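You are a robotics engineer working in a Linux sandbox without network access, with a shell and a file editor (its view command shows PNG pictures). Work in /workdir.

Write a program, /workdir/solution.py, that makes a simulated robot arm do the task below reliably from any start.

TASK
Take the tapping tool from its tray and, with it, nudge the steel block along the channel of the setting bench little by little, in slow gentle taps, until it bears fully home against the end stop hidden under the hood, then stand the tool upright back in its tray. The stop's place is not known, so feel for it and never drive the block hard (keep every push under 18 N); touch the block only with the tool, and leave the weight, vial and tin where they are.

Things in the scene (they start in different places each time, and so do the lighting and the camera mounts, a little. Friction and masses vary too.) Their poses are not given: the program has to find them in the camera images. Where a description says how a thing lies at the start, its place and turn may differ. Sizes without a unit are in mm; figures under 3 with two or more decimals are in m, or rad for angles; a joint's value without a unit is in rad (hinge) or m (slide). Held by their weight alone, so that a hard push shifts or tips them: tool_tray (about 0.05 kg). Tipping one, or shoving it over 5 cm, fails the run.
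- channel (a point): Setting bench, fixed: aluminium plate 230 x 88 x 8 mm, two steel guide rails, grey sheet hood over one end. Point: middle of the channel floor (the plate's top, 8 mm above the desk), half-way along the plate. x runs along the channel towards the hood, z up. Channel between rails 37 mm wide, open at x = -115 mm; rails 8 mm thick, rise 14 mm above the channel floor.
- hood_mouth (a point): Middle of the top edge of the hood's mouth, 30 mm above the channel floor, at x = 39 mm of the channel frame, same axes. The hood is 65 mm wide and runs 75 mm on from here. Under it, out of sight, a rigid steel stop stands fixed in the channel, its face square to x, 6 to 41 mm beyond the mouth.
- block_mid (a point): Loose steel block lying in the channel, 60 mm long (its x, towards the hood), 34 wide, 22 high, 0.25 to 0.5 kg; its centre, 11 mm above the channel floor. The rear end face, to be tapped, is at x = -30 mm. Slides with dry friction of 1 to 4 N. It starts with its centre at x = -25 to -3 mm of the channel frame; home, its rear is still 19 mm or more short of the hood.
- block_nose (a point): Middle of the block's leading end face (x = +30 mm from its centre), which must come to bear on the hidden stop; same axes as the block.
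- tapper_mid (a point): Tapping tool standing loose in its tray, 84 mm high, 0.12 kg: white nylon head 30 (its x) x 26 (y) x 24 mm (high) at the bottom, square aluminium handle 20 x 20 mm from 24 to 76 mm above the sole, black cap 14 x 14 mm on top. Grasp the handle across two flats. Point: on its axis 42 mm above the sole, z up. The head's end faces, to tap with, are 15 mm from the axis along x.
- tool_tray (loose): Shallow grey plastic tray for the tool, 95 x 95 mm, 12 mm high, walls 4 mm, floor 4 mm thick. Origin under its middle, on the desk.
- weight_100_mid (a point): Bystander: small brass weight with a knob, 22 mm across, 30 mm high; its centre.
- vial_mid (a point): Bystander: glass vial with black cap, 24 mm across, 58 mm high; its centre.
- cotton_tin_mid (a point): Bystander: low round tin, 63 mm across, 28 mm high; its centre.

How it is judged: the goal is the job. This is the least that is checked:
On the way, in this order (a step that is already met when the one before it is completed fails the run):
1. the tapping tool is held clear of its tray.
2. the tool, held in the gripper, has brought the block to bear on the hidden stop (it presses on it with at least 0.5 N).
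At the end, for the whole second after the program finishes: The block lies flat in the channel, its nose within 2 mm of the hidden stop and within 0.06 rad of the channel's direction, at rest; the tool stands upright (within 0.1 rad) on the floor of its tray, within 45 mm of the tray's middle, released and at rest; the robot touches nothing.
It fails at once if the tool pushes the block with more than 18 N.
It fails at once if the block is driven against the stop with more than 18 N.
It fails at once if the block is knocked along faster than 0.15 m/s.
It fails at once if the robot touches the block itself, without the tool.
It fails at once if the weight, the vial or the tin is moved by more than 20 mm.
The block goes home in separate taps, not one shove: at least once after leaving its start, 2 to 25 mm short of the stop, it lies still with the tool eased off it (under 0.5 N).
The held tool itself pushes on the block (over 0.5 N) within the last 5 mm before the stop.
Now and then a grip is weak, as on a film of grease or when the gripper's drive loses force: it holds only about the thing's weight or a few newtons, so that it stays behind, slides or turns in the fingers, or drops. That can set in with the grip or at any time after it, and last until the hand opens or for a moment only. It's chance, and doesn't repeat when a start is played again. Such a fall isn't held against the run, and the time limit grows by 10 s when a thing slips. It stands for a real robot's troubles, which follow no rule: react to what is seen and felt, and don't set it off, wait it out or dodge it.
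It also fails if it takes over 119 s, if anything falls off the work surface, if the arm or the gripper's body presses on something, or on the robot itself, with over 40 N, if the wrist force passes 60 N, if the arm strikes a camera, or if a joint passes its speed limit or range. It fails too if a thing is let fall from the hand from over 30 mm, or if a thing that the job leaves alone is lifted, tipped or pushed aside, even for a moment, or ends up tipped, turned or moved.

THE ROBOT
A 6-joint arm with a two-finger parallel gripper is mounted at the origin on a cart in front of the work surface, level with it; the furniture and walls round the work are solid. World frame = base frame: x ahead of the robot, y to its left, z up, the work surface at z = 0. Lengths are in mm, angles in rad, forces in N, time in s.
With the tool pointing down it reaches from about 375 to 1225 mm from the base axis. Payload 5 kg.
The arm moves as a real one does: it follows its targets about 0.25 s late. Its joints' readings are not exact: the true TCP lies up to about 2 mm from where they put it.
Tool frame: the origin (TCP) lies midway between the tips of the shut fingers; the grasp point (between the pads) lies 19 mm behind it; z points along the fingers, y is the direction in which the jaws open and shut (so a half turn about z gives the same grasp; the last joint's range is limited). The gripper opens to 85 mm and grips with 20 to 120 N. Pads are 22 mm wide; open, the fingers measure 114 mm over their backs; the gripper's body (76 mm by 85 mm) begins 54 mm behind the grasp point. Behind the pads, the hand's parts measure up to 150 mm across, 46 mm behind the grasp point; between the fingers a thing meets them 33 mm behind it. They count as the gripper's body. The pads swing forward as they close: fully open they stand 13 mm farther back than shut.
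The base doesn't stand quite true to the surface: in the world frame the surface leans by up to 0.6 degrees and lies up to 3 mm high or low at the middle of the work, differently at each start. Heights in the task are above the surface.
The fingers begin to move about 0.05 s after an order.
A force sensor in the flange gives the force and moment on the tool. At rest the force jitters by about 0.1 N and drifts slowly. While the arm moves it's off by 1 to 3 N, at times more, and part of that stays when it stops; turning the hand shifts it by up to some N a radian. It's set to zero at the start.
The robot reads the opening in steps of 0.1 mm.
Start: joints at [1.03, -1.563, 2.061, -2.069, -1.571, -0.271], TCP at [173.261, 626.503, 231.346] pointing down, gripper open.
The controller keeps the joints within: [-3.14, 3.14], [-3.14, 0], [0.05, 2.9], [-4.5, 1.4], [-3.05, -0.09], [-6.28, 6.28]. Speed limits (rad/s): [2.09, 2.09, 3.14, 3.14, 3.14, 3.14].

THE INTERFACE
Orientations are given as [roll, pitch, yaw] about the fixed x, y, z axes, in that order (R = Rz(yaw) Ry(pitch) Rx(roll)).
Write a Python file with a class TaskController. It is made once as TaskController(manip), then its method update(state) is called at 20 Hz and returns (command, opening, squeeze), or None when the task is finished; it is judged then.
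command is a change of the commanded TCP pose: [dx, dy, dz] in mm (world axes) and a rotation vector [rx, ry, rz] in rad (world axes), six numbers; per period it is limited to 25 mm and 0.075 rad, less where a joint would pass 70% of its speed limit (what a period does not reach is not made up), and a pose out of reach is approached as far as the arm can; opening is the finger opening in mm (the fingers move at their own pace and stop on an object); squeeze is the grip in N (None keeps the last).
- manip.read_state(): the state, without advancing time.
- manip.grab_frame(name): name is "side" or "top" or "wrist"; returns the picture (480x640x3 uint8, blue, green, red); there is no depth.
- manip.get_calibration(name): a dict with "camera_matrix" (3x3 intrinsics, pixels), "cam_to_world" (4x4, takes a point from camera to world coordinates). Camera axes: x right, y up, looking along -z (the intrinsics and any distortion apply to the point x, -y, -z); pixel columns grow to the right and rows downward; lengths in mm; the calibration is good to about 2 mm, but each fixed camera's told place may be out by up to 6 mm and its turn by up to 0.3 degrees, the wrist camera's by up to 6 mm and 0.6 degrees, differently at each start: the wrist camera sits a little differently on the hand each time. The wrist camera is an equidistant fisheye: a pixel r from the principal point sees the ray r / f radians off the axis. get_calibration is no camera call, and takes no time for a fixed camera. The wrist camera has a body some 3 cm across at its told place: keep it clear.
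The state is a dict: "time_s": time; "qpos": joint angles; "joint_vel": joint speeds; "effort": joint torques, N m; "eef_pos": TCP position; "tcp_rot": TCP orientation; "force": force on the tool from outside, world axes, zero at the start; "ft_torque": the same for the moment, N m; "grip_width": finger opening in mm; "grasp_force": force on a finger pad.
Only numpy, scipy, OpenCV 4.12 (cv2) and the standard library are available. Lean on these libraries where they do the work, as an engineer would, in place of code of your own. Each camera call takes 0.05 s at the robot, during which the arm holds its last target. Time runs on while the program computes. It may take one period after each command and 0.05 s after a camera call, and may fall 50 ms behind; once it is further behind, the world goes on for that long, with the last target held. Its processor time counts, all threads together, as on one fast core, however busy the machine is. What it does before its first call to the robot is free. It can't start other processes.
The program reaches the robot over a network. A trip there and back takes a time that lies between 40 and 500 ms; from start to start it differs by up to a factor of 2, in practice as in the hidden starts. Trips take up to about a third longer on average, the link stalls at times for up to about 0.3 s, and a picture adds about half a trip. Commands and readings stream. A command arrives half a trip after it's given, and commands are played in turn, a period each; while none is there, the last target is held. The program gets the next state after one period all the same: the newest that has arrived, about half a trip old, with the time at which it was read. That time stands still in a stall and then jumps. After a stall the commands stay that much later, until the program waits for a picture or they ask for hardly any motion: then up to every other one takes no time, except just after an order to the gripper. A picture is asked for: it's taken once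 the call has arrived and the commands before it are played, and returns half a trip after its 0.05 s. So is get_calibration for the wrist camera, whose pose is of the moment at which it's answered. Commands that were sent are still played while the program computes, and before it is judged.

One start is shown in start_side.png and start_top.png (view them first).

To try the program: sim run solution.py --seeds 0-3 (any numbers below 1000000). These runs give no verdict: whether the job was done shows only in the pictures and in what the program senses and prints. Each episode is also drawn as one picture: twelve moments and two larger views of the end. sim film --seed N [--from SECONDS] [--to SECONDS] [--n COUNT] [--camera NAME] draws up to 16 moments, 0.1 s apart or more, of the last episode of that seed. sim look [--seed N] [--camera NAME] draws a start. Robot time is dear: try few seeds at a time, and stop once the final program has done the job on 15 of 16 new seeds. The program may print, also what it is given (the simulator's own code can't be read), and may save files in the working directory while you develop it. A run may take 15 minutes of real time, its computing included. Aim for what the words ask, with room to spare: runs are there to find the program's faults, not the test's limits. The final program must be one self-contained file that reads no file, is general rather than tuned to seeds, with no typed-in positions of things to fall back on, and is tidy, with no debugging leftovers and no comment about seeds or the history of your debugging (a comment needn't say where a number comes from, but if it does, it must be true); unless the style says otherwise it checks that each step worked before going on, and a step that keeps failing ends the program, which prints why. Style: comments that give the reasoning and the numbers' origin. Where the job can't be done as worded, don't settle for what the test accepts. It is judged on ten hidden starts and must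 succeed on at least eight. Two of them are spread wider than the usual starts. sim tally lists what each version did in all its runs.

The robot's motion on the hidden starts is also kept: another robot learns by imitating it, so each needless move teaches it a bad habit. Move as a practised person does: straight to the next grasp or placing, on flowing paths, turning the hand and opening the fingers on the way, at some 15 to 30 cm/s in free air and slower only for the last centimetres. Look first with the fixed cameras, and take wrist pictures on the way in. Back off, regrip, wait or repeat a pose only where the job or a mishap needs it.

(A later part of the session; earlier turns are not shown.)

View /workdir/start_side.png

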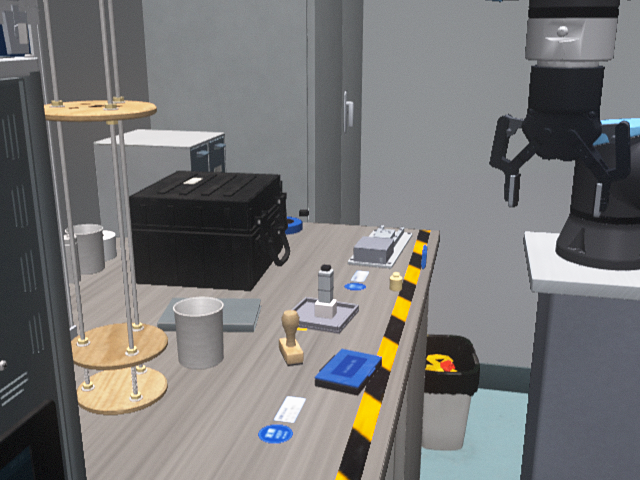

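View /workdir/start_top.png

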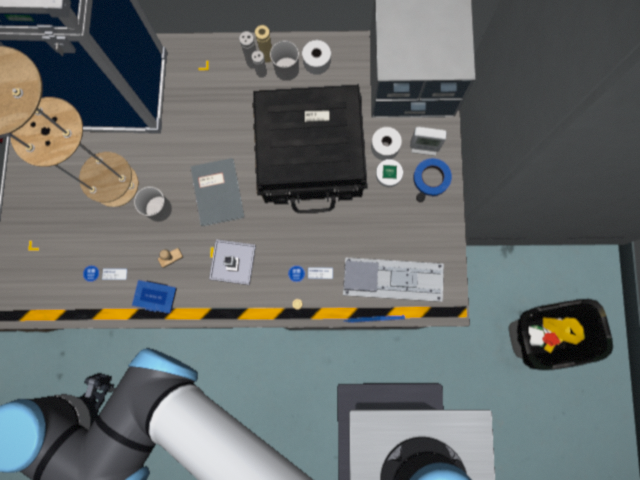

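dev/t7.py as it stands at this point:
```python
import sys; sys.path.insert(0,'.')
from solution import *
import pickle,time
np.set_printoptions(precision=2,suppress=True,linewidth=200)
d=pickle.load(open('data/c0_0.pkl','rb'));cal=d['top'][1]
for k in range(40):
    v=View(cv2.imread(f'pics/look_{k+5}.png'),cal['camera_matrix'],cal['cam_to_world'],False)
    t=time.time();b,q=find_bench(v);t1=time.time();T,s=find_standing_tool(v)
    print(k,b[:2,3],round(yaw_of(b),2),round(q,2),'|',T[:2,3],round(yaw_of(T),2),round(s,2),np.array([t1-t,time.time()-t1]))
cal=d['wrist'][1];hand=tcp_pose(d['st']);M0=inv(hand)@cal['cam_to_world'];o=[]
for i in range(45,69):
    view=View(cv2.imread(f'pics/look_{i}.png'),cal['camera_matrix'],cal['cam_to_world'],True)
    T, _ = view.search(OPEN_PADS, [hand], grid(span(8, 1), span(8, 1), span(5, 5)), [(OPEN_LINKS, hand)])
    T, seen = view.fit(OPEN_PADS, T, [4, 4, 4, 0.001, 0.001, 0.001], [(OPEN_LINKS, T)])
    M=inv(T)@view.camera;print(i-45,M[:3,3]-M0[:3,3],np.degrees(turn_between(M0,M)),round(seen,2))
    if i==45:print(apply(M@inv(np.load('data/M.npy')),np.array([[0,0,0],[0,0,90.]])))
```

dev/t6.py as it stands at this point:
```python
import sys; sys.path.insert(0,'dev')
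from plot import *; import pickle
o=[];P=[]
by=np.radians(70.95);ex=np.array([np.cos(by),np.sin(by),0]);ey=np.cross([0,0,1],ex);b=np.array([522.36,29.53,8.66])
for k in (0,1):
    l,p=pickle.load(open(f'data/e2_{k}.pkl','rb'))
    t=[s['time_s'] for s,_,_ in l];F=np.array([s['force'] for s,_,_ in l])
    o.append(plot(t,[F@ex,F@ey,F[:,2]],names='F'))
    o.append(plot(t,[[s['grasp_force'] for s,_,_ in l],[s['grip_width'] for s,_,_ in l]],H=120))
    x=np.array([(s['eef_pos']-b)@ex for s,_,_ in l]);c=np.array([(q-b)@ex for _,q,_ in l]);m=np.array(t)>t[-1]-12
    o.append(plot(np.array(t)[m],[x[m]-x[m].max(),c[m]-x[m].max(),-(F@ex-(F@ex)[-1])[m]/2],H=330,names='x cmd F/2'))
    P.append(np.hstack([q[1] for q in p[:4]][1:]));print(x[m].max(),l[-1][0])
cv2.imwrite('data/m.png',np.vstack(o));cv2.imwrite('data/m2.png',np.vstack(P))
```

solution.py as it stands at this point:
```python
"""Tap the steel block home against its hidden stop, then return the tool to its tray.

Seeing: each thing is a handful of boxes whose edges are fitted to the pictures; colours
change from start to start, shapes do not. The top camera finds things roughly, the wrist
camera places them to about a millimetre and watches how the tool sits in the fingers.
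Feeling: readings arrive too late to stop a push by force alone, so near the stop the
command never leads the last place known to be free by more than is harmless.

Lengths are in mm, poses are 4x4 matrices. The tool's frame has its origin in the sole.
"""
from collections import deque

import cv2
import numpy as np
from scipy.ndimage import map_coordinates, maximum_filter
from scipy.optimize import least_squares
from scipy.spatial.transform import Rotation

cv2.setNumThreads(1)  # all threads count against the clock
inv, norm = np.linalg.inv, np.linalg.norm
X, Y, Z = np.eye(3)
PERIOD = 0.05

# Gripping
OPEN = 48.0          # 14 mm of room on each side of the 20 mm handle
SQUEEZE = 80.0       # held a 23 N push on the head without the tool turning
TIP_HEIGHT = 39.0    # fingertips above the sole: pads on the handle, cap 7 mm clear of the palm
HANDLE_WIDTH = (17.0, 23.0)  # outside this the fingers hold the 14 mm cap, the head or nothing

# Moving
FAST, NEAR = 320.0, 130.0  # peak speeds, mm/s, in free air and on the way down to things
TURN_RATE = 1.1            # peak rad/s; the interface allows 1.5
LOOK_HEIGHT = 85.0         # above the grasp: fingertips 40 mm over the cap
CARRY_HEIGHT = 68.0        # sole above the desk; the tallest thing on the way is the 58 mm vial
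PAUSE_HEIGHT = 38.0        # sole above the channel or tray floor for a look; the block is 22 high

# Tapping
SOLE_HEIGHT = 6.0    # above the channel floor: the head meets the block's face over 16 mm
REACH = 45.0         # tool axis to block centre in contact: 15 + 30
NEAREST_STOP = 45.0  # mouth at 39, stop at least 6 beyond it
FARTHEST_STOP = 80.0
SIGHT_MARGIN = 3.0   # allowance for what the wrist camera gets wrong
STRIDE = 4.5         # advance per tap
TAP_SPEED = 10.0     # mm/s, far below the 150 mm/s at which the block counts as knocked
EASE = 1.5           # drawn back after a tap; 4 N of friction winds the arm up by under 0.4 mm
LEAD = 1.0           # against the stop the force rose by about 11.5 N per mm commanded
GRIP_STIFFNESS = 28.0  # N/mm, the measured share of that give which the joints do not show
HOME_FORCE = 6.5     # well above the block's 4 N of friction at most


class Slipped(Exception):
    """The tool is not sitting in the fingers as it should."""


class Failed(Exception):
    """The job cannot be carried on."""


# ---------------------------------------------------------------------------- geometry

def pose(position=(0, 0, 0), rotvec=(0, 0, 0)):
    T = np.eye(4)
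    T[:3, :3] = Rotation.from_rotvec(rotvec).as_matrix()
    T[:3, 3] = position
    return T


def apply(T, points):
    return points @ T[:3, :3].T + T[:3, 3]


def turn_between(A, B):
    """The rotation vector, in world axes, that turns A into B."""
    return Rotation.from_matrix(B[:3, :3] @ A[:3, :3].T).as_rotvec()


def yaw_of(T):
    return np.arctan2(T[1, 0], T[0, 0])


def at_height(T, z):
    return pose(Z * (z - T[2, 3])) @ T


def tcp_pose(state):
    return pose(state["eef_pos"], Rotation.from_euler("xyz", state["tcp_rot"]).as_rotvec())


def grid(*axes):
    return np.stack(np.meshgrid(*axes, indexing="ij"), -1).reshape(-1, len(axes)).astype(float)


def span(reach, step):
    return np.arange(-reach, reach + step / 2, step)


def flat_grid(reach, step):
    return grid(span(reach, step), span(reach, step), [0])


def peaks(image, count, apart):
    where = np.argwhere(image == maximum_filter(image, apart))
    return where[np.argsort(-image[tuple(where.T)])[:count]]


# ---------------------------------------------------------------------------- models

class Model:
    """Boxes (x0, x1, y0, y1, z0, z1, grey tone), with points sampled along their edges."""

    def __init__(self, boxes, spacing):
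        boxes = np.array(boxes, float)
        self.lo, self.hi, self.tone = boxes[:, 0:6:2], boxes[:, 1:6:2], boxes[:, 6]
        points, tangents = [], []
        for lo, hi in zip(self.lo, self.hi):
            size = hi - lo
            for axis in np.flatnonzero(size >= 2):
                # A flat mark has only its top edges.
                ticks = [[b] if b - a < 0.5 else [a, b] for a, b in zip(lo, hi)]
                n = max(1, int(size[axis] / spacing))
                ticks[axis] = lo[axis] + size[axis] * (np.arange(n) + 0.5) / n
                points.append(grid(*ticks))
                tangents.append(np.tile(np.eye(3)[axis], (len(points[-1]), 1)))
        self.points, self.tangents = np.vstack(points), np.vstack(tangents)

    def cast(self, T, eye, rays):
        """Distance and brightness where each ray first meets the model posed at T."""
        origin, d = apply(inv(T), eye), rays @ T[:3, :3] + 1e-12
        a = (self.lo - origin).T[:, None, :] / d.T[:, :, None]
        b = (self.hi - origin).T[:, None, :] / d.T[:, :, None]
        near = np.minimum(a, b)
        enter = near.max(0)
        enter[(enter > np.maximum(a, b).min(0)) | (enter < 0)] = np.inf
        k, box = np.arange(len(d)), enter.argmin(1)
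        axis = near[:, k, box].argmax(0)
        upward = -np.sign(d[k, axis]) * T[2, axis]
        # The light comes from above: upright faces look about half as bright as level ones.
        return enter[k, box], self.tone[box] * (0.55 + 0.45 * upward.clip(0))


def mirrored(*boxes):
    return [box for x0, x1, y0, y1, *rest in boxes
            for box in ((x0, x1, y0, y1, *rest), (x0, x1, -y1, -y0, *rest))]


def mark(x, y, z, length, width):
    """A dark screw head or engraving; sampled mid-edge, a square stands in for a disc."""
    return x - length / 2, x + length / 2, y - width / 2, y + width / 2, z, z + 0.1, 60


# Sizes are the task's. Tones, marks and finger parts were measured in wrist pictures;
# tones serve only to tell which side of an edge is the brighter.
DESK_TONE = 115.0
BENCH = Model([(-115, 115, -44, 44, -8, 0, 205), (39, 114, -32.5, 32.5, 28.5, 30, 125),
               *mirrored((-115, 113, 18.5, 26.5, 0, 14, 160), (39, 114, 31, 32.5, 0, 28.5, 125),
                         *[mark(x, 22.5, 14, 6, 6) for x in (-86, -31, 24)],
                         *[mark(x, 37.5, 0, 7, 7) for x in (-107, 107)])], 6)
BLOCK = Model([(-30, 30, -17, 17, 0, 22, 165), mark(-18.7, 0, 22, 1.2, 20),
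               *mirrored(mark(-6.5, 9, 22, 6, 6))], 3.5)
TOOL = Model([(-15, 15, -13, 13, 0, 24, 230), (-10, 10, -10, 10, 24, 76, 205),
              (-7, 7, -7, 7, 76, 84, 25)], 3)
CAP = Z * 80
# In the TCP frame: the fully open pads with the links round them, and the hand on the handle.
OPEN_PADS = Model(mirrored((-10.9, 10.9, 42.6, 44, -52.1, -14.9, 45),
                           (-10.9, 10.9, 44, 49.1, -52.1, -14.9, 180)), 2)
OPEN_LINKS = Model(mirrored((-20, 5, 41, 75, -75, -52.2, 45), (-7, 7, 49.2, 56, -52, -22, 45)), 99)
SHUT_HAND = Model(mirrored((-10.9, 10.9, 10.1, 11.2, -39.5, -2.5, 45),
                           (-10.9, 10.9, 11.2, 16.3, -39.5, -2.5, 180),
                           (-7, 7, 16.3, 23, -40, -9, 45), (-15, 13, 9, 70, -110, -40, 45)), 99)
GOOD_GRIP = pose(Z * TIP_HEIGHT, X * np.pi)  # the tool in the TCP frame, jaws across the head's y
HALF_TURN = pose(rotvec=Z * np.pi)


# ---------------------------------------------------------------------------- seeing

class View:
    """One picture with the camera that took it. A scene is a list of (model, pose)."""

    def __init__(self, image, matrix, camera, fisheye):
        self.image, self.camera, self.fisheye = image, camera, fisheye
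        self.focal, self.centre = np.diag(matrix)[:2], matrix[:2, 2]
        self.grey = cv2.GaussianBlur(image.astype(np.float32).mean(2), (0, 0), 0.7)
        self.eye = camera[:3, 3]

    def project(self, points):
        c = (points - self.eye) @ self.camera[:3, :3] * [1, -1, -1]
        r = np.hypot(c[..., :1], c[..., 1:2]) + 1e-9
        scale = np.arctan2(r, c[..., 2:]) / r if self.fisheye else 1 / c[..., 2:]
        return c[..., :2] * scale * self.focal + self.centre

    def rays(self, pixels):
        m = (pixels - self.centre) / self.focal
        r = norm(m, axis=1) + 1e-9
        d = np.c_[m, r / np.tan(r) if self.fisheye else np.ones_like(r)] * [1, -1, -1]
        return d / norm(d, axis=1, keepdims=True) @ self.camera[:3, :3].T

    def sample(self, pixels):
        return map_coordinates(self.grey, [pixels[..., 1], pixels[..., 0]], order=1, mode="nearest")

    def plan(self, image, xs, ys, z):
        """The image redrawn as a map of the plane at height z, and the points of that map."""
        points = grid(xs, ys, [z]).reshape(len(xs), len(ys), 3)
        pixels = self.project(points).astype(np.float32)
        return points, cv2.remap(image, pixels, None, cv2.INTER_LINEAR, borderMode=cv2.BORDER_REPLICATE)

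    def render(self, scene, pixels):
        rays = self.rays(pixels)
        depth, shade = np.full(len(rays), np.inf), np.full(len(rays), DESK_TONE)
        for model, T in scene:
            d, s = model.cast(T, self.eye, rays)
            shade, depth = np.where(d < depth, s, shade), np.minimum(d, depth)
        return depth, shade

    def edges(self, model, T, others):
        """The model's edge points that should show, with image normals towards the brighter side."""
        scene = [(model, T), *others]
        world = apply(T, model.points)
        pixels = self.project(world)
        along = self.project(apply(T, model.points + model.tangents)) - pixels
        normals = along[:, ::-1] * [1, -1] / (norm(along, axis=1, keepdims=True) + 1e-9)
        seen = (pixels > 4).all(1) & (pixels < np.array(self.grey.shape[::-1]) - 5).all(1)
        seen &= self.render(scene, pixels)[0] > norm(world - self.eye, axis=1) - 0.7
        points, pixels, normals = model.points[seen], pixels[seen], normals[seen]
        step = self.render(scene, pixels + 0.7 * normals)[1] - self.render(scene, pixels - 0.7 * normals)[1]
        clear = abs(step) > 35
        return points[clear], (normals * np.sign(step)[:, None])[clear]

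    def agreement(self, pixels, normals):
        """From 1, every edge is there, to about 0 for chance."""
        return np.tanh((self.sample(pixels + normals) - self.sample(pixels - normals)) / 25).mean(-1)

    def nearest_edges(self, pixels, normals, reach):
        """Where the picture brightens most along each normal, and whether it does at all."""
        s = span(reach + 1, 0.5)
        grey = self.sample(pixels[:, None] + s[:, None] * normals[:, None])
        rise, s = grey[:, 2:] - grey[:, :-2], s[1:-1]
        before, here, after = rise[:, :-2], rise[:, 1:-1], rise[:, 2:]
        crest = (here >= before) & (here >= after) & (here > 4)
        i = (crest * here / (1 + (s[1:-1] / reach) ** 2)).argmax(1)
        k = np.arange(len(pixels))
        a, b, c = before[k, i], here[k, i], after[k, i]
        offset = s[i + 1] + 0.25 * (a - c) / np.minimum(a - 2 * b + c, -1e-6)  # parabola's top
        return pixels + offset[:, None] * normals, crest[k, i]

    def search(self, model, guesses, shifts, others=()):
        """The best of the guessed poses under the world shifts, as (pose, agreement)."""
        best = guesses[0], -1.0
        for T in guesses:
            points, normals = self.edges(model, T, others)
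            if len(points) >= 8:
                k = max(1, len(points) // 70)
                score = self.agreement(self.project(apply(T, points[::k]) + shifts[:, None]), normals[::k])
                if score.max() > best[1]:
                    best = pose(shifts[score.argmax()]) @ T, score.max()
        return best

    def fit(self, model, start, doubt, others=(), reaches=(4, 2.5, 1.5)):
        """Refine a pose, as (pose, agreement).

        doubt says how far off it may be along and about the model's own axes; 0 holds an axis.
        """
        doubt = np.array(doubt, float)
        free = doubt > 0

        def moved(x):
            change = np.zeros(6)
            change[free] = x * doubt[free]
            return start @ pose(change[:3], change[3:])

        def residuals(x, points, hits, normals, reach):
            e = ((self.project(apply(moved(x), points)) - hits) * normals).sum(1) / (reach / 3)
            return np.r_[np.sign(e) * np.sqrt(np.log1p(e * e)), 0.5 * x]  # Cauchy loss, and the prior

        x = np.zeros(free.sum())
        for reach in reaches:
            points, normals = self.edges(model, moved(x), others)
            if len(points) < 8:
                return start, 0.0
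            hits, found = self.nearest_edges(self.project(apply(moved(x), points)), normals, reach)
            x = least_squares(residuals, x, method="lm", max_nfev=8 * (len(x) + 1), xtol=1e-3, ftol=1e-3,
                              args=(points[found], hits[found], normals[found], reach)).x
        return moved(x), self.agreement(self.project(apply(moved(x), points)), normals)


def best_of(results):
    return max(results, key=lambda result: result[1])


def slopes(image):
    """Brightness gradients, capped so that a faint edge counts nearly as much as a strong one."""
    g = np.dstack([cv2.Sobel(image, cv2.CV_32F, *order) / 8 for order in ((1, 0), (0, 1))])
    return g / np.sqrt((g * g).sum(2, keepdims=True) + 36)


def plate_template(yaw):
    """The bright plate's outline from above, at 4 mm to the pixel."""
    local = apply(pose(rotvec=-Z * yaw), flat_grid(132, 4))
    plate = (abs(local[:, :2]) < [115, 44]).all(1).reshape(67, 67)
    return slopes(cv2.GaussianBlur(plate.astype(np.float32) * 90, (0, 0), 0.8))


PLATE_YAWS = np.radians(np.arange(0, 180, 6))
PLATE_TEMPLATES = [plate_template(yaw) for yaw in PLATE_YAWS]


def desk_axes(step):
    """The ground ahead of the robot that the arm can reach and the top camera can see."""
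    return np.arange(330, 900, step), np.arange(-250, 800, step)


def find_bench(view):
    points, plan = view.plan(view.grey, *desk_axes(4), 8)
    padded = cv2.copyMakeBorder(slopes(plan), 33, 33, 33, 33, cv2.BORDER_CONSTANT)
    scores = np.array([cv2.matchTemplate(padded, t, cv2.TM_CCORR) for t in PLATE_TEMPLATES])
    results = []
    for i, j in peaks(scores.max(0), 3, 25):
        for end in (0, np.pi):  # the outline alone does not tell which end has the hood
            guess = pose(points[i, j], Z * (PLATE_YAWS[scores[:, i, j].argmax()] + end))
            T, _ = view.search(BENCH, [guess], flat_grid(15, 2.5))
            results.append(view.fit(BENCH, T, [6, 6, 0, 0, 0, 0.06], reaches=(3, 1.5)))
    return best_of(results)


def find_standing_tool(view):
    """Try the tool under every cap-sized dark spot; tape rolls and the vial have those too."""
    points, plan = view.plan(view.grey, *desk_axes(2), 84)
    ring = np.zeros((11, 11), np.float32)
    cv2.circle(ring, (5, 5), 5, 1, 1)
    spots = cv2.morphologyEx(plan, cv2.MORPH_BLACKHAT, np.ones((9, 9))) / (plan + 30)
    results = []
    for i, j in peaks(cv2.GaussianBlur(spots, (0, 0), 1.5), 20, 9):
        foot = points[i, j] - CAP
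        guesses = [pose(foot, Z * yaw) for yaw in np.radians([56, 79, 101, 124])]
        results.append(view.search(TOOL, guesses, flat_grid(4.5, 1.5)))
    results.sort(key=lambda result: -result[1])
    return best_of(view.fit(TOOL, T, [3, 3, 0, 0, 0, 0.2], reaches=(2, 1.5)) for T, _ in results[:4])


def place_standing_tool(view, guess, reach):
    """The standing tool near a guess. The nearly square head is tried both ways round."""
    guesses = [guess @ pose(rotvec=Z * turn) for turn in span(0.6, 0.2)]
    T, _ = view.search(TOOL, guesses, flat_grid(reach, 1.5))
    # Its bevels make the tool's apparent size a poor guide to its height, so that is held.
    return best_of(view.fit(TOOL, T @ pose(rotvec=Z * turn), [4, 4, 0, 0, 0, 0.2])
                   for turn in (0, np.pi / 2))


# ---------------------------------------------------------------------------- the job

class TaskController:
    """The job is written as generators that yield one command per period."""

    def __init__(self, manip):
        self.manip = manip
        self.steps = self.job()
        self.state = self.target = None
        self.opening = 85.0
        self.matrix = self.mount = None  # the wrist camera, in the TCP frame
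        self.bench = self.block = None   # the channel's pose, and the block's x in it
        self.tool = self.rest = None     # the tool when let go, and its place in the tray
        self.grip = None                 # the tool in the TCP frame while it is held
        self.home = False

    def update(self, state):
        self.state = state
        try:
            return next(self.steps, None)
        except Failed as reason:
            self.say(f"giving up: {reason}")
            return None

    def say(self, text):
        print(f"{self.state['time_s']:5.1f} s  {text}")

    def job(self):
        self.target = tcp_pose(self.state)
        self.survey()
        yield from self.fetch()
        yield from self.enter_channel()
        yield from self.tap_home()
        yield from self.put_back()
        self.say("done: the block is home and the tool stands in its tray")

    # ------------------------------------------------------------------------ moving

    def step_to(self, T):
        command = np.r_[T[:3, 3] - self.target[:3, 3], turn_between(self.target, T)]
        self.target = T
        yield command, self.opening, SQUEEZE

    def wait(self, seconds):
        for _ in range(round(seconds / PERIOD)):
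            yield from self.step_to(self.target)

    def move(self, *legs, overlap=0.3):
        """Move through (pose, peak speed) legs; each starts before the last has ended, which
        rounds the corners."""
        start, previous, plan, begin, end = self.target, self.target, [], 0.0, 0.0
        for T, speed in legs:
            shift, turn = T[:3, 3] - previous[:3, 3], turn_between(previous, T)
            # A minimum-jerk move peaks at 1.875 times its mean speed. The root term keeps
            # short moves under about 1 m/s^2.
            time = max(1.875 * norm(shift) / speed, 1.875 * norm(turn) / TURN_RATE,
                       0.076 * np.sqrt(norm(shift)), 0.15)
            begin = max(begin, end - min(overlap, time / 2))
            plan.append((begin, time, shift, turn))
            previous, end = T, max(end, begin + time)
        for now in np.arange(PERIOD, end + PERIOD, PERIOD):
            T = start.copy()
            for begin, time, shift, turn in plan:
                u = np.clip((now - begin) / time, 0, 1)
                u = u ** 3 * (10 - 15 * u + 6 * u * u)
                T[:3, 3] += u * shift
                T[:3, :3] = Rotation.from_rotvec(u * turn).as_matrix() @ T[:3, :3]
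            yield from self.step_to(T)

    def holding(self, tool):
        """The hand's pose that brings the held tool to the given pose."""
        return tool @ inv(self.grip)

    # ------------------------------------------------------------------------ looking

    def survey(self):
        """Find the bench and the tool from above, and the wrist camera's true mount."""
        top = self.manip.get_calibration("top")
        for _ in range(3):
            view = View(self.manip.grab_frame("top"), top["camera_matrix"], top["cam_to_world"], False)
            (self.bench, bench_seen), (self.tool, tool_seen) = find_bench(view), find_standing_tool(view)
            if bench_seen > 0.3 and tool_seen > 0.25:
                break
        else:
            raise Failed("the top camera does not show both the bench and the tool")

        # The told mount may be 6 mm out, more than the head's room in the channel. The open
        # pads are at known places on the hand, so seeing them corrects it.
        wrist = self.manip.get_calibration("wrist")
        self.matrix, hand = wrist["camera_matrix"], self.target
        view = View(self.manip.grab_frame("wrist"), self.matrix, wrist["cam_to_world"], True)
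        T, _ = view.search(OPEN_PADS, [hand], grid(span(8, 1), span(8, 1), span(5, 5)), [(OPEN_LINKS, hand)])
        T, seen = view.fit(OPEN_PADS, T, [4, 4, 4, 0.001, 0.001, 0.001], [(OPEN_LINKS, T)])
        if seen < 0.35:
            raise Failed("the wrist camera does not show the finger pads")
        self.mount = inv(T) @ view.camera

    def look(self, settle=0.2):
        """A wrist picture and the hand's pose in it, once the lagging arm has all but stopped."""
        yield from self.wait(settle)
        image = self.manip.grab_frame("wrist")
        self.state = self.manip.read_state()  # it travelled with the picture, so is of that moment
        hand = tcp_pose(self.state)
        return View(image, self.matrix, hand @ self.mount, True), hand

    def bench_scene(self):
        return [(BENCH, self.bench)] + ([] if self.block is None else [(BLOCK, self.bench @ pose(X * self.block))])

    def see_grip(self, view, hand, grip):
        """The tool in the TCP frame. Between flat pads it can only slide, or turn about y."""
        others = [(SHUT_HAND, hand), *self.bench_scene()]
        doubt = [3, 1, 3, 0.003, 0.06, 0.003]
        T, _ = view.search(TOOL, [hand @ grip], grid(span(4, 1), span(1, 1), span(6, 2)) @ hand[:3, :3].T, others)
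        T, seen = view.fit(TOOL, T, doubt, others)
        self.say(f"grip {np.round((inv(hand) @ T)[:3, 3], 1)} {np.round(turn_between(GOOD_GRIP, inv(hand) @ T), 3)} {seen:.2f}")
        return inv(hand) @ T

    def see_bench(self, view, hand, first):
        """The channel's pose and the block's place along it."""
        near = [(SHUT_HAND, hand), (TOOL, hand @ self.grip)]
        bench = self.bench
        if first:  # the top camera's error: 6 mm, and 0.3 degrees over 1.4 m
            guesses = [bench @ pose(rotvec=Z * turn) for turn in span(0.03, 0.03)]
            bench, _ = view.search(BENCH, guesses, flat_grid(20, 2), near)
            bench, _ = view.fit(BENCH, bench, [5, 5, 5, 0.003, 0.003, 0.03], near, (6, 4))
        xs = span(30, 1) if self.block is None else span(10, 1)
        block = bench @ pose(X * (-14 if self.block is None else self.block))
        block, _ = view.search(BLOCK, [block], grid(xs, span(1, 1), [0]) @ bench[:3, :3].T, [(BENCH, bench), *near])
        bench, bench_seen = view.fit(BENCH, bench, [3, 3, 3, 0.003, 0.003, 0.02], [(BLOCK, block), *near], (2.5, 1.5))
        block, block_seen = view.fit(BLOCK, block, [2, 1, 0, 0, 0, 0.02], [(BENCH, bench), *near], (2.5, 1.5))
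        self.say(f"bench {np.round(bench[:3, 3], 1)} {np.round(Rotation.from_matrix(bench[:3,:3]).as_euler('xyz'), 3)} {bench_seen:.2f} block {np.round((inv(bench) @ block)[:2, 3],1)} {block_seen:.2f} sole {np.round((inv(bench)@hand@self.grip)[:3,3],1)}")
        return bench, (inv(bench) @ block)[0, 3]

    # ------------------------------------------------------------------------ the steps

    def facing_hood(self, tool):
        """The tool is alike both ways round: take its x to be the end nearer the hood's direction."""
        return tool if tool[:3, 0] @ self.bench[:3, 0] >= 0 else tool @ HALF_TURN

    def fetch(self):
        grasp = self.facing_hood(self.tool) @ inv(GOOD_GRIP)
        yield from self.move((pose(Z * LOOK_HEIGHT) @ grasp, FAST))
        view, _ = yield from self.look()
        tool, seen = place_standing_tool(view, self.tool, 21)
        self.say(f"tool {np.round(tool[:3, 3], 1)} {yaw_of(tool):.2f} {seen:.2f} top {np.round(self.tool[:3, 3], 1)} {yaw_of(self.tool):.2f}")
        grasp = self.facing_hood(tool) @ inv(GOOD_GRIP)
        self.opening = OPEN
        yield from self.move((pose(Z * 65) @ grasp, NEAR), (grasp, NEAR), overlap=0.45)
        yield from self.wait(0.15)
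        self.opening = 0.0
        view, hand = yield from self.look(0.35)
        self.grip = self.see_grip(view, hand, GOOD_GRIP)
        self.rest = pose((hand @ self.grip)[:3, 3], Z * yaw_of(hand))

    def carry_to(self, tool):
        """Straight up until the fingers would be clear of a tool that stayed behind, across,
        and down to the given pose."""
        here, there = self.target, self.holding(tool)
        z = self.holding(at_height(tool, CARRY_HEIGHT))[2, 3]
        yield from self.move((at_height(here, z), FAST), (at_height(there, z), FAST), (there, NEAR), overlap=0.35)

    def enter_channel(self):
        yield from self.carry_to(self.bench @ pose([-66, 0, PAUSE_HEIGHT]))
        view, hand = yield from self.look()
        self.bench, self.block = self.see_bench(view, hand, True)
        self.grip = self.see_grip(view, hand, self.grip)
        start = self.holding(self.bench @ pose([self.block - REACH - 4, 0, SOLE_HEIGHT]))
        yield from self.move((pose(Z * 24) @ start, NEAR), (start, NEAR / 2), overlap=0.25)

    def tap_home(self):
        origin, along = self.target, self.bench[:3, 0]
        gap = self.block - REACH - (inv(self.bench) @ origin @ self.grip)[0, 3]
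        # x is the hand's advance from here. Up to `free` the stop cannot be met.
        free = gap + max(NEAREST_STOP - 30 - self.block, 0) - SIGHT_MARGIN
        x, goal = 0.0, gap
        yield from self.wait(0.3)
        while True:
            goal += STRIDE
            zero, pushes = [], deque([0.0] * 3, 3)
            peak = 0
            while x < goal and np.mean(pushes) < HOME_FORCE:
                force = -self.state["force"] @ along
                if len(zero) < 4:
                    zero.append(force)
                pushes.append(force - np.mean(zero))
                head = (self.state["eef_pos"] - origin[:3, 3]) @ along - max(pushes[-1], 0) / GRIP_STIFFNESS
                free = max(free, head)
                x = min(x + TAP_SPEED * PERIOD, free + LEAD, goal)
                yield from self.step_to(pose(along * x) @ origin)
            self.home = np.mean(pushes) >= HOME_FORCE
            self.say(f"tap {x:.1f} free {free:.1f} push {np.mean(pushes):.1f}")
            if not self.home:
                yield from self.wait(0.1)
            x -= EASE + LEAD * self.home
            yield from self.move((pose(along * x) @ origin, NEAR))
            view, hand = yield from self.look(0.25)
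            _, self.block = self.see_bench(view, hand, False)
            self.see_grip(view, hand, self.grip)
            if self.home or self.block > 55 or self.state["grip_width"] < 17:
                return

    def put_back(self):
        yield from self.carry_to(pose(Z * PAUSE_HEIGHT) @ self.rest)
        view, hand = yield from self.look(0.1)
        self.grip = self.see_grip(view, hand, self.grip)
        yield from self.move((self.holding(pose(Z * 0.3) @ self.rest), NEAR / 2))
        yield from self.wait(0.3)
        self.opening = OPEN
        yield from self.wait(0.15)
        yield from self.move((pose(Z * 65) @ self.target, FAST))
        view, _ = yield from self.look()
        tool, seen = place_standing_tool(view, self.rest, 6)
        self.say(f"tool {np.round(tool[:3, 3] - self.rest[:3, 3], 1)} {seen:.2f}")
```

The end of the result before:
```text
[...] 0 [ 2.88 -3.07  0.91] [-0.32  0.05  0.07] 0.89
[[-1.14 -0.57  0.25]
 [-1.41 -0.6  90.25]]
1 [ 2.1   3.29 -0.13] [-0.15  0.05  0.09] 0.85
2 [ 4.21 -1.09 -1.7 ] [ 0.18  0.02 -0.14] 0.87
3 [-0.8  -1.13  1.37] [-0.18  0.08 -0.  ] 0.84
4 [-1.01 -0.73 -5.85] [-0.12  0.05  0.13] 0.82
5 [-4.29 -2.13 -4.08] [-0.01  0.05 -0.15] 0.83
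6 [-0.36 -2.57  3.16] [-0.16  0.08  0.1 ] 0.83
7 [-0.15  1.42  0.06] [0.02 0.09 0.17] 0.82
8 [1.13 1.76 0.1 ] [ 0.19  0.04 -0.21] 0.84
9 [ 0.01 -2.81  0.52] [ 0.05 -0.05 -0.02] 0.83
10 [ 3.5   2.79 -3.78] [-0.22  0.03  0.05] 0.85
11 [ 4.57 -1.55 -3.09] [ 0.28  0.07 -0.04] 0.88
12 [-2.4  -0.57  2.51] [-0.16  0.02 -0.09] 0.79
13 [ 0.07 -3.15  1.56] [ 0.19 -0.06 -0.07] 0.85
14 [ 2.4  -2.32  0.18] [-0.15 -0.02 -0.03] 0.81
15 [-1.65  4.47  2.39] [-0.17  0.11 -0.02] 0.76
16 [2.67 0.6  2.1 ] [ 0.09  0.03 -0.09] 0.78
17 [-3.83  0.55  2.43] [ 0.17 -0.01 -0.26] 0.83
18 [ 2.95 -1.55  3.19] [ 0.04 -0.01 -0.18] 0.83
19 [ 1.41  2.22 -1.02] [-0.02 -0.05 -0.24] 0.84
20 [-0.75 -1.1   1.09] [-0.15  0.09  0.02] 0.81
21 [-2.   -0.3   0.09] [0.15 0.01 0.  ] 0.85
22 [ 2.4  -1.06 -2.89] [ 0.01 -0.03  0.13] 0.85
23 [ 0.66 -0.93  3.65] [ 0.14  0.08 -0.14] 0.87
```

```bash
cd /workdir; for s in $(seq 40 99); do sim look --seed $s --camera top >/dev/null; done; ls pics | sort -V | tail -1
python3 - <<'E'
s=open('solution.py').read()
a=s.index('def find_bench');b=s.index('def place_standing_tool')
s=s[:a]+'''def find_bench(view):
    points, plan = view.plan(view.grey, *desk_axes(4), 8)
    padded = cv2.copyMakeBorder(slopes(plan), 33, 33, 33, 33, cv2.BORDER_CONSTANT)
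    scores = np.array([cv2.matchTemplate(padded, t, cv2.TM_CCORR) for t in PLATE_TEMPLATES])
    results = []
    for i, j in peaks(scores.max(0), 3, 25):
        # The hood hides a third of the plate, so the outline tells neither which end is
        # which nor quite where the plate lies along its length.
        for end in (0, np.pi):
            T = pose(points[i, j], Z * (PLATE_YAWS[scores[:, i, j].argmax()] + end))
            guesses = [T @ pose(rotvec=Z * turn) for turn in span(0.035, 0.035)]
            results.append(view.search(BENCH, guesses, grid(span(90, 3), span(4, 2), [0]) @ T[:3, :3].T))
    results.sort(key=lambda result: -result[1])
    return best_of(view.fit(BENCH, T, [6, 6, 0, 0, 0, 0.06], reaches=(2.5, 1.5)) for T, _ in results[:3])


def find_standing_tool(view):
    """Try the tool under every cap-sized dark spot; tape rolls and the vial have those too."""
    points, plan = view.plan(view.grey, *desk_axes(2), 84)
    # How much darker a spot is than its surroundings on all four sides.
    plan = cv2.GaussianBlur(plan, (0, 0), 0.7)
    sides = [cv2.dilate(plan, np.ones((1, 5), np.uint8), anchor=(a, 0)) for a in (0, 4)]
    sides += [cv2.dilate(plan, np.ones((5, 1), np.uint8), anchor=(0, a)) for a in (0, 4)]
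    around = np.min([np.roll(s, k, axis) for s, k, axis in zip(sides, (-3, 3, -3, 3), (1, 1, 0, 0))], 0)
    results = []
    for i, j in peaks(cv2.GaussianBlur(around - 1.5 * plan, (0, 0), 1), 12, 9):
        guesses = [pose(points[i, j] - CAP, Z * yaw) for yaw in np.radians([56, 79, 101, 124])]
        T, seen = view.search(TOOL, guesses, flat_grid(4, 1))
        # It is a dozen pixels across, too few to go by its edges alone.
        pixels = view.project(apply(T, Z * 45)) + flat_grid(11, 1)[:, :2]
        drawn = cv2.GaussianBlur(view.render([(TOOL, T)], pixels)[1].reshape(23, 23), (0, 0), 1)
        likeness = np.corrcoef(drawn.ravel(), view.sample(pixels))[0, 1]
        results.append((T, (seen + np.nan_to_num(likeness)) / 2))
    global RES; RES=results
    return best_of(results)


'''+s[b:]
open('solution.py','w').write(s)
E
cat > dev/t7.py <<'E'
import sys; sys.path.insert(0,'.')
from solution import *
import solution,pickle,time
np.set_printoptions(precision=2,suppress=True,linewidth=200)
d=pickle.load(open('data/c0_0.pkl','rb'));cal=d['top'][1];ims=[]
for k,f in enumerate(list(range(5,45))+list(range(69,129))):
    v=View(cv2.imread(f'pics/look_{f}.png'),cal['camera_matrix'],cal['cam_to_world'],False)
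    t=time.time();b,q=find_bench(v);t1=time.time();T,s=find_standing_tool(v)
    r=np.array([x[1] for x in getattr(solution,'RES',[(0,0),(0,0)])])
    print(k,b[:2,3].round(),round(yaw_of(b),2),round(q,2),'|',T[:2,3].round(),round(yaw_of(T),2),r.argmax(),np.sort(r)[::-1][:2],np.array([t1-t,time.time()-t1]))
    im=v.image.copy();cv2.polylines(im,[v.project(apply(b,np.array([[115,0,0],[115,44,0],[-115,44,0],[-115,-44,0],[115,-44,0],[115,0,0],[39,0,0]]))).round().astype(np.int32)],False,(0,0,255));cv2.circle(im,tuple(v.project(apply(T,CAP)).round().astype(int)),9,(0,255,0))
    ims.append(im[200:320,180:470])
cv2.imwrite('data/m.png',np.vstack([np.hstack(ims[i*7:i*7+7]) for i in range(14)]))
E
python3 dev/t7.py
```

View /workdir/data/m.png

```text
look_128.png
0 [525.  30.] 1.22 0.65 | [491. 396.] 1.76 1 [0.79 0.38] [0.28 0.1 ]
1 [556. 226.] 1.9 0.58 | [516. 427.] 1.76 1 [0.72 0.36] [0.26 0.09]
2 [490. 179.] 1.31 0.57 | [507. 443.] 1.76 1 [0.76 0.39] [0.26 0.09]
3 [537.  27.] 1.64 0.48 | [471. 408.] 1.76 2 [0.61 0.42] [0.27 0.09]
4 [481. 164.] 1.3 0.59 | [473. 416.] 1.76 1 [0.68 0.37] [0.26 0.09]
5 [477. 197.] 1.45 0.52 | [479. 438.] 1.76 1 [0.61 0.37] [0.26 0.09]
6 [553. 119.] 1.46 0.55 | [488. 330.] 2.16 1 [0.53 0.36] [0.26 0.09]
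7 [483.  63.] 1.39 0.54 | [461. 325.] 1.76 2 [0.63 0.37] [0.25 0.09]
8 [488. 199.] 1.8 0.58 | [457. 454.] 1.76 1 [0.59 0.39] [0.26 0.09]
9 [525.  35.] 1.88 0.42 | [506. 387.] 1.76 1 [0.49 0.41] [0.26 0.09]
10 [516.  89.] 1.34 0.53 | [414. 454.] 2.16 1 [0.74 0.38] [0.26 0.09]
11 [493. 181.] 1.35 0.56 | [472. 471.] 1.38 1 [0.7  0.38] [0.26 0.09]
12 [470.  95.] 1.31 0.57 | [441. 340.] 1.38 1 [0.71 0.36] [0.25 0.09]
13 [497.  31.] 1.71 0.43 | [464. 448.] 1.76 1 [0.75 0.37] [0.24 0.08]
14 [547. 133.] 1.85 0.55 | [411. 353.] 1.38 1 [0.72 0.42] [0.25 0.09]
15 [478. 106.] 1.26 0.52 | [448. 362.] 1.38 2 [0.49 0.41] [0.26 0.09]
16 [522. 151.] 1.46 0.51 | [511. 386.] 2.16 1 [0.8  0.42] [0.26 0.09]
17 [551. 123.] 1.49 0.6 | [434. 475.] 0.98 1 [0.67 0.4 ] [0.25 0.09]
18 [549.  39.] 1.28 0.61 | [461. 401.] 1.38 2 [0.69 0.43] [0.24 0.09]
19 [502.  57.] 1.28 0.55 | [474. 333.] 1.38 1 [0.72 0.38] [0.24 0.08]
20 [515. 143.] 1.25 0.52 | [525. 397.] 1.76 1 [0.68 0.38] [0.24 0.08]
21 [465.  93.] 1.25 0.52 | [431. 352.] 1.38 1 [0.57 0.38] [0.24 0.09]
22 [530.  74.] 1.26 0.57 | [453. 336.] 2.16 1 [0.45 0.42] [0.25 0.09]
23 [500. 248.] 1.27 0.55 | [481. 477.] 1.76 1 [0.72 0.39] [0.25 0.08]
24 [550.  20.] 1.57 0.52 | [628.  25.] 1.76 2 [0.42 0.39] [0.24 0.09]
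25 [552. 101.] 1.45 0.53 | [448. 460.] 1.76 1 [0.58 0.36] [0.24 0.08]
26 [445. 153.] 1.72 0.59 | [520. 376.] 1.76 1 [0.71 0.38] [0.24 0.08]
27 [545.  50.] 1.52 0.49 | [523. 384.] 1.38 1 [0.68 0.37] [0.25 0.09]
28 [509. 120.] 1.61 0.55 | [423. 347.] 0.98 1 [0.64 0.41] [0.24 0.09]
29 [470. 132.] 1.4 0.55 | [456. 410.] 1.38 1 [0.78 0.38] [0.24 0.08]
30 [458. 161.] 1.62 0.46 | [523. 391.] 2.16 1 [0.7  0.43] [0.24 0.08]
31 [465.  49.] 1.54 0.39 | [549. 345.] 1.38 4 [0.57 0.36] [0.23 0.08]
32 [483. 221.] 1.45 0.6 | [447. 468.] 1.38 1 [0.61 0.36] [0.24 0.08]
33 [443.  14.] 1.4 0.46 | [420. 358.] 2.16 1 [0.82 0.44] [0.25 0.09]
34 [528.  48.] 1.7 0.44 | [449. 404.] 1.76 1 [0.71 0.34] [0.26 0.09]
35 [515. 116.] 1.88 0.5 | [528. 302.] 1.38 1 [0.74 0.38] [0.26 0.09]
36 [531. 155.] 1.51 0.54 | [431. 332.] 1.38 1 [0.61 0.41] [0.26 0.09]
37 [551. 100.] 1.74 0.47 | [433. 373.] 2.16 1 [0.75 0.38] [0.25 0.09]
38 [453.  93.] 1.66 0.52 | [465. 417.] 1.76 1 [0.57 0.36] [0.24 0.08]
39 [569.  27.] 1.45 0.55 | [440. 483.] 2.16 1 [0.74 0.37] [0.23 0.08]
40 [532.  14.] 1.24 0.61 | [435. 331.] 1.38 1 [0.52 0.4 ] [0.23 0.08]
41 [477. 100.] 1.79 0.52 | [445. 344.] 1.76 2 [0.68 0.36] [0.23 0.08]
42 [471.  54.] 1.68 0.49 | [493. 365.] 1.38 1 [0.51 0.38] [0.24 0.08]
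43 [503.  46.] 1.83 0.51 | [453. 408.] 1.38 1 [0.66 0.43] [0.23 0.08]
44 [462. 126.] 1.91 0.46 | [519. 393.] 0.98 1 [0.67 0.39] [0.23 0.08]
45 [479.  77.] 1.8 0.54 | [476. 306.] 2.16 1 [0.78 0.4 ] [0.22 0.08]
46 [513.  27.] 1.67 0.48 | [546. 375.] 1.76 1 [0.76 0.44] [0.22 0.08]
47 [496.  23.] 1.32 0.6 | [498. 331.] 1.38 1 [0.63 0.37] [0.23 0.09]
48 [511.  54.] 1.72 0.46 | [471. 307.] 1.38 2 [0.65 0.38] [0.24 0.09]
49 [455.  79.] 1.57 0.56 | [509. 362.] 1.38 1 [0.74 0.41] [0.25 0.09]
50 [546. 119.] 1.88 0.47 | [453. 389.] 2.16 1 [0.64 0.39] [0.24 0.08]
51 [522.  73.] 1.35 0.56 | [624.  25.] 1.76 2 [0.42 0.4 ] [0.24 0.09]
52 [506. 103.] 1.23 0.52 | [494. 371.] 0.98 1 [0.77 0.39] [0.25 0.09]
53 [483.  43.] 1.64 0.49 | [530. 310.] 2.16 1 [0.72 0.4 ] [0.25 0.09]
54 [528.  70.] 1.62 0.42 | [412. 365.] 0.98 1 [0.62 0.37] [0.25 0.09]
55 [524. 108.] 1.4 0.6 | [523. 329.] 2.16 1 [0.43 0.38] [0.25 0.09]
56 [500. 194.] 1.38 0.43 | [435. 482.] 1.38 1 [0.72 0.41] [0.25 0.09]
57 [503.  43.] 1.36 0.54 | [433. 275.] 1.76 1 [0.55 0.42] [0.25 0.09]
58 [472. 138.] 1.36 0.51 | [466. 453.] 0.98 1 [0.69 0.38] [0.26 0.09]
59 [464.  80.] 1.88 0.6 | [501. 340.] 1.38 1 [0.59 0.39] [0.25 0.09]
60 [504.  19.] 1.9 0.57 | [520. 323.] 1.38 1 [0.65 0.37] [0.25 0.09]
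61 [537. 106.] 1.73 0.5 | [429. 316.] 1.38 1 [0.41 0.36] [0.25 0.09]
62 [481.  75.] 1.42 0.53 | [501. 303.] 1.76 1 [0.61 0.4 ] [0.25 0.09]
63 [464.  44.] 1.57 0.45 | [437. 279.] 1.76 1 [0.54 0.43] [0.26 0.09]
64 [431.  35.] 1.54 0.43 | [418. 395.] 0.98 3 [0.4  0.39] [0.26 0.09]
65 [476. 166.] 1.39 0.59 | [437. 435.] 1.76 1 [0.78 0.39] [0.26 0.09]
66 [467. 109.] 1.66 0.55 | [470. 345.] 1.38 1 [0.56 0.37] [0.26 0.09]
67 [528.  71.] 1.42 0.56 | [470. 368.] 1.76 1 [0.71 0.41] [0.26 0.09]
68 [487. 119.] 1.63 0.53 | [453. 419.] 1.76 1 [0.69 0.37] [0.26 0.09]
69 [510. 120.] 1.74 0.53 | [444. 422.] 1.76 1 [0.67 0.39] [0.26 0.09]
70 [543. 126.] 1.88 0.43 | [436. 361.] 2.16 1 [0.65 0.37] [0.26 0.09]
71 [506.  55.] 1.87 0.43 | [444. 316.] 0.98 1 [0.76 0.39] [0.26 0.09]
72 [512.  96.] 1.29 0.53 | [552. 315.] 1.76 1 [0.66 0.36] [0.26 0.09]
73 [540. 238.] 1.52 0.57 | [506. 444.] 1.38 1 [0.61 0.36] [0.26 0.09]
74 [550.  90.] 1.69 0.49 | [458. 379.] 1.38 1 [0.73 0.39] [0.26 0.09]
75 [461. 162.] 1.69 0.45 | [475. 393.] 2.16 1 [0.55 0.44] [0.26 0.09]
76 [503.  60.] 1.67 0.51 | [478. 297.] 1.76 1 [0.64 0.39] [0.26 0.09]
77 [529. 202.] 1.45 0.51 | [476. 451.] 0.98 1 [0.75 0.37] [0.26 0.09]
78 [462. 109.] 1.8 0.62 | [758.  88.] 2.16 0 [0.4  0.38] [0.26 0.09]
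79 [474. 161.] 1.22 0.54 | [481. 497.] 1.76 1 [0.76 0.4 ] [0.25 0.09]
80 [448. 136.] 1.69 0.57 | [478. 345.] 1.76 1 [0.48 0.39] [0.25 0.09]
81 [491.  42.] 1.24 0.5 | [552. 293.] 1.76 1 [0.66 0.38] [0.26 0.09]
82 [530.  46.] 1.9 0.36 | [534. 292.] 1.76 1 [0.55 0.41] [0.25 0.09]
83 [514.  67.] 1.44 0.56 | [451. 470.] 1.76 1 [0.63 0.37] [0.26 0.09]
84 [463.  93.] 1.82 0.55 | [491. 403.] 1.76 1 [0.69 0.42] [0.26 0.09]
85 [499. 212.] 1.55 0.54 | [488. 427.] 1.38 1 [0.77 0.35] [0.26 0.09]
86 [523.  84.] 1.45 0.54 | [492. 356.] 1.76 1 [0.71 0.36] [0.26 0.09]
87 [575.  76.] 1.55 0.62 | [464. 402.] 1.76 2 [0.72 0.38] [0.26 0.09]
88 [515.  32.] 1.68 0.48 | [411. 395.] 0.98 1 [0.77 0.43] [0.26 0.09]
89 [492.  93.] 1.23 0.54 | [438. 384.] 1.38 1 [0.74 0.37] [0.26 0.09]
90 [498. 116.] 1.49 0.44 | [500. 357.] 1.38 1 [0.59 0.4 ] [0.26 0.09]
91 [529.  92.] 1.41 0.59 | [478. 420.] 1.38 1 [0.73 0.42] [0.26 0.09]
92 [566.  45.] 1.91 0.44 | [559. 275.] 1.76 1 [0.6  0.37] [0.26 0.09]
93 [443.  44.] 1.53 0.47 | [506. 335.] 2.16 1 [0.56 0.44] [0.26 0.09]
94 [482.  52.] 1.24 0.49 | [548. 327.] 2.16 1 [0.68 0.41] [0.26 0.09]
95 [481. 220.] 1.47 0.6 | [490. 423.] 1.76 3 [0.47 0.4 ] [0.26 0.09]
96 [471.  51.] 1.56 0.49 | [539. 390.] 1.38 1 [0.72 0.37] [0.26 0.09]
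97 [551. 149.] 1.9 0.53 | [453. 340.] 2.16 1 [0.61 0.37] [0.26 0.09]
98 [460. 131.] 1.45 0.44 | [484. 370.] 1.76 1 [0.49 0.41] [0.25 0.09]
99 [543. 141.] 1.88 0.51 | [523. 382.] 0.98 1 [0.53 0.37] [0.25 0.09]
```

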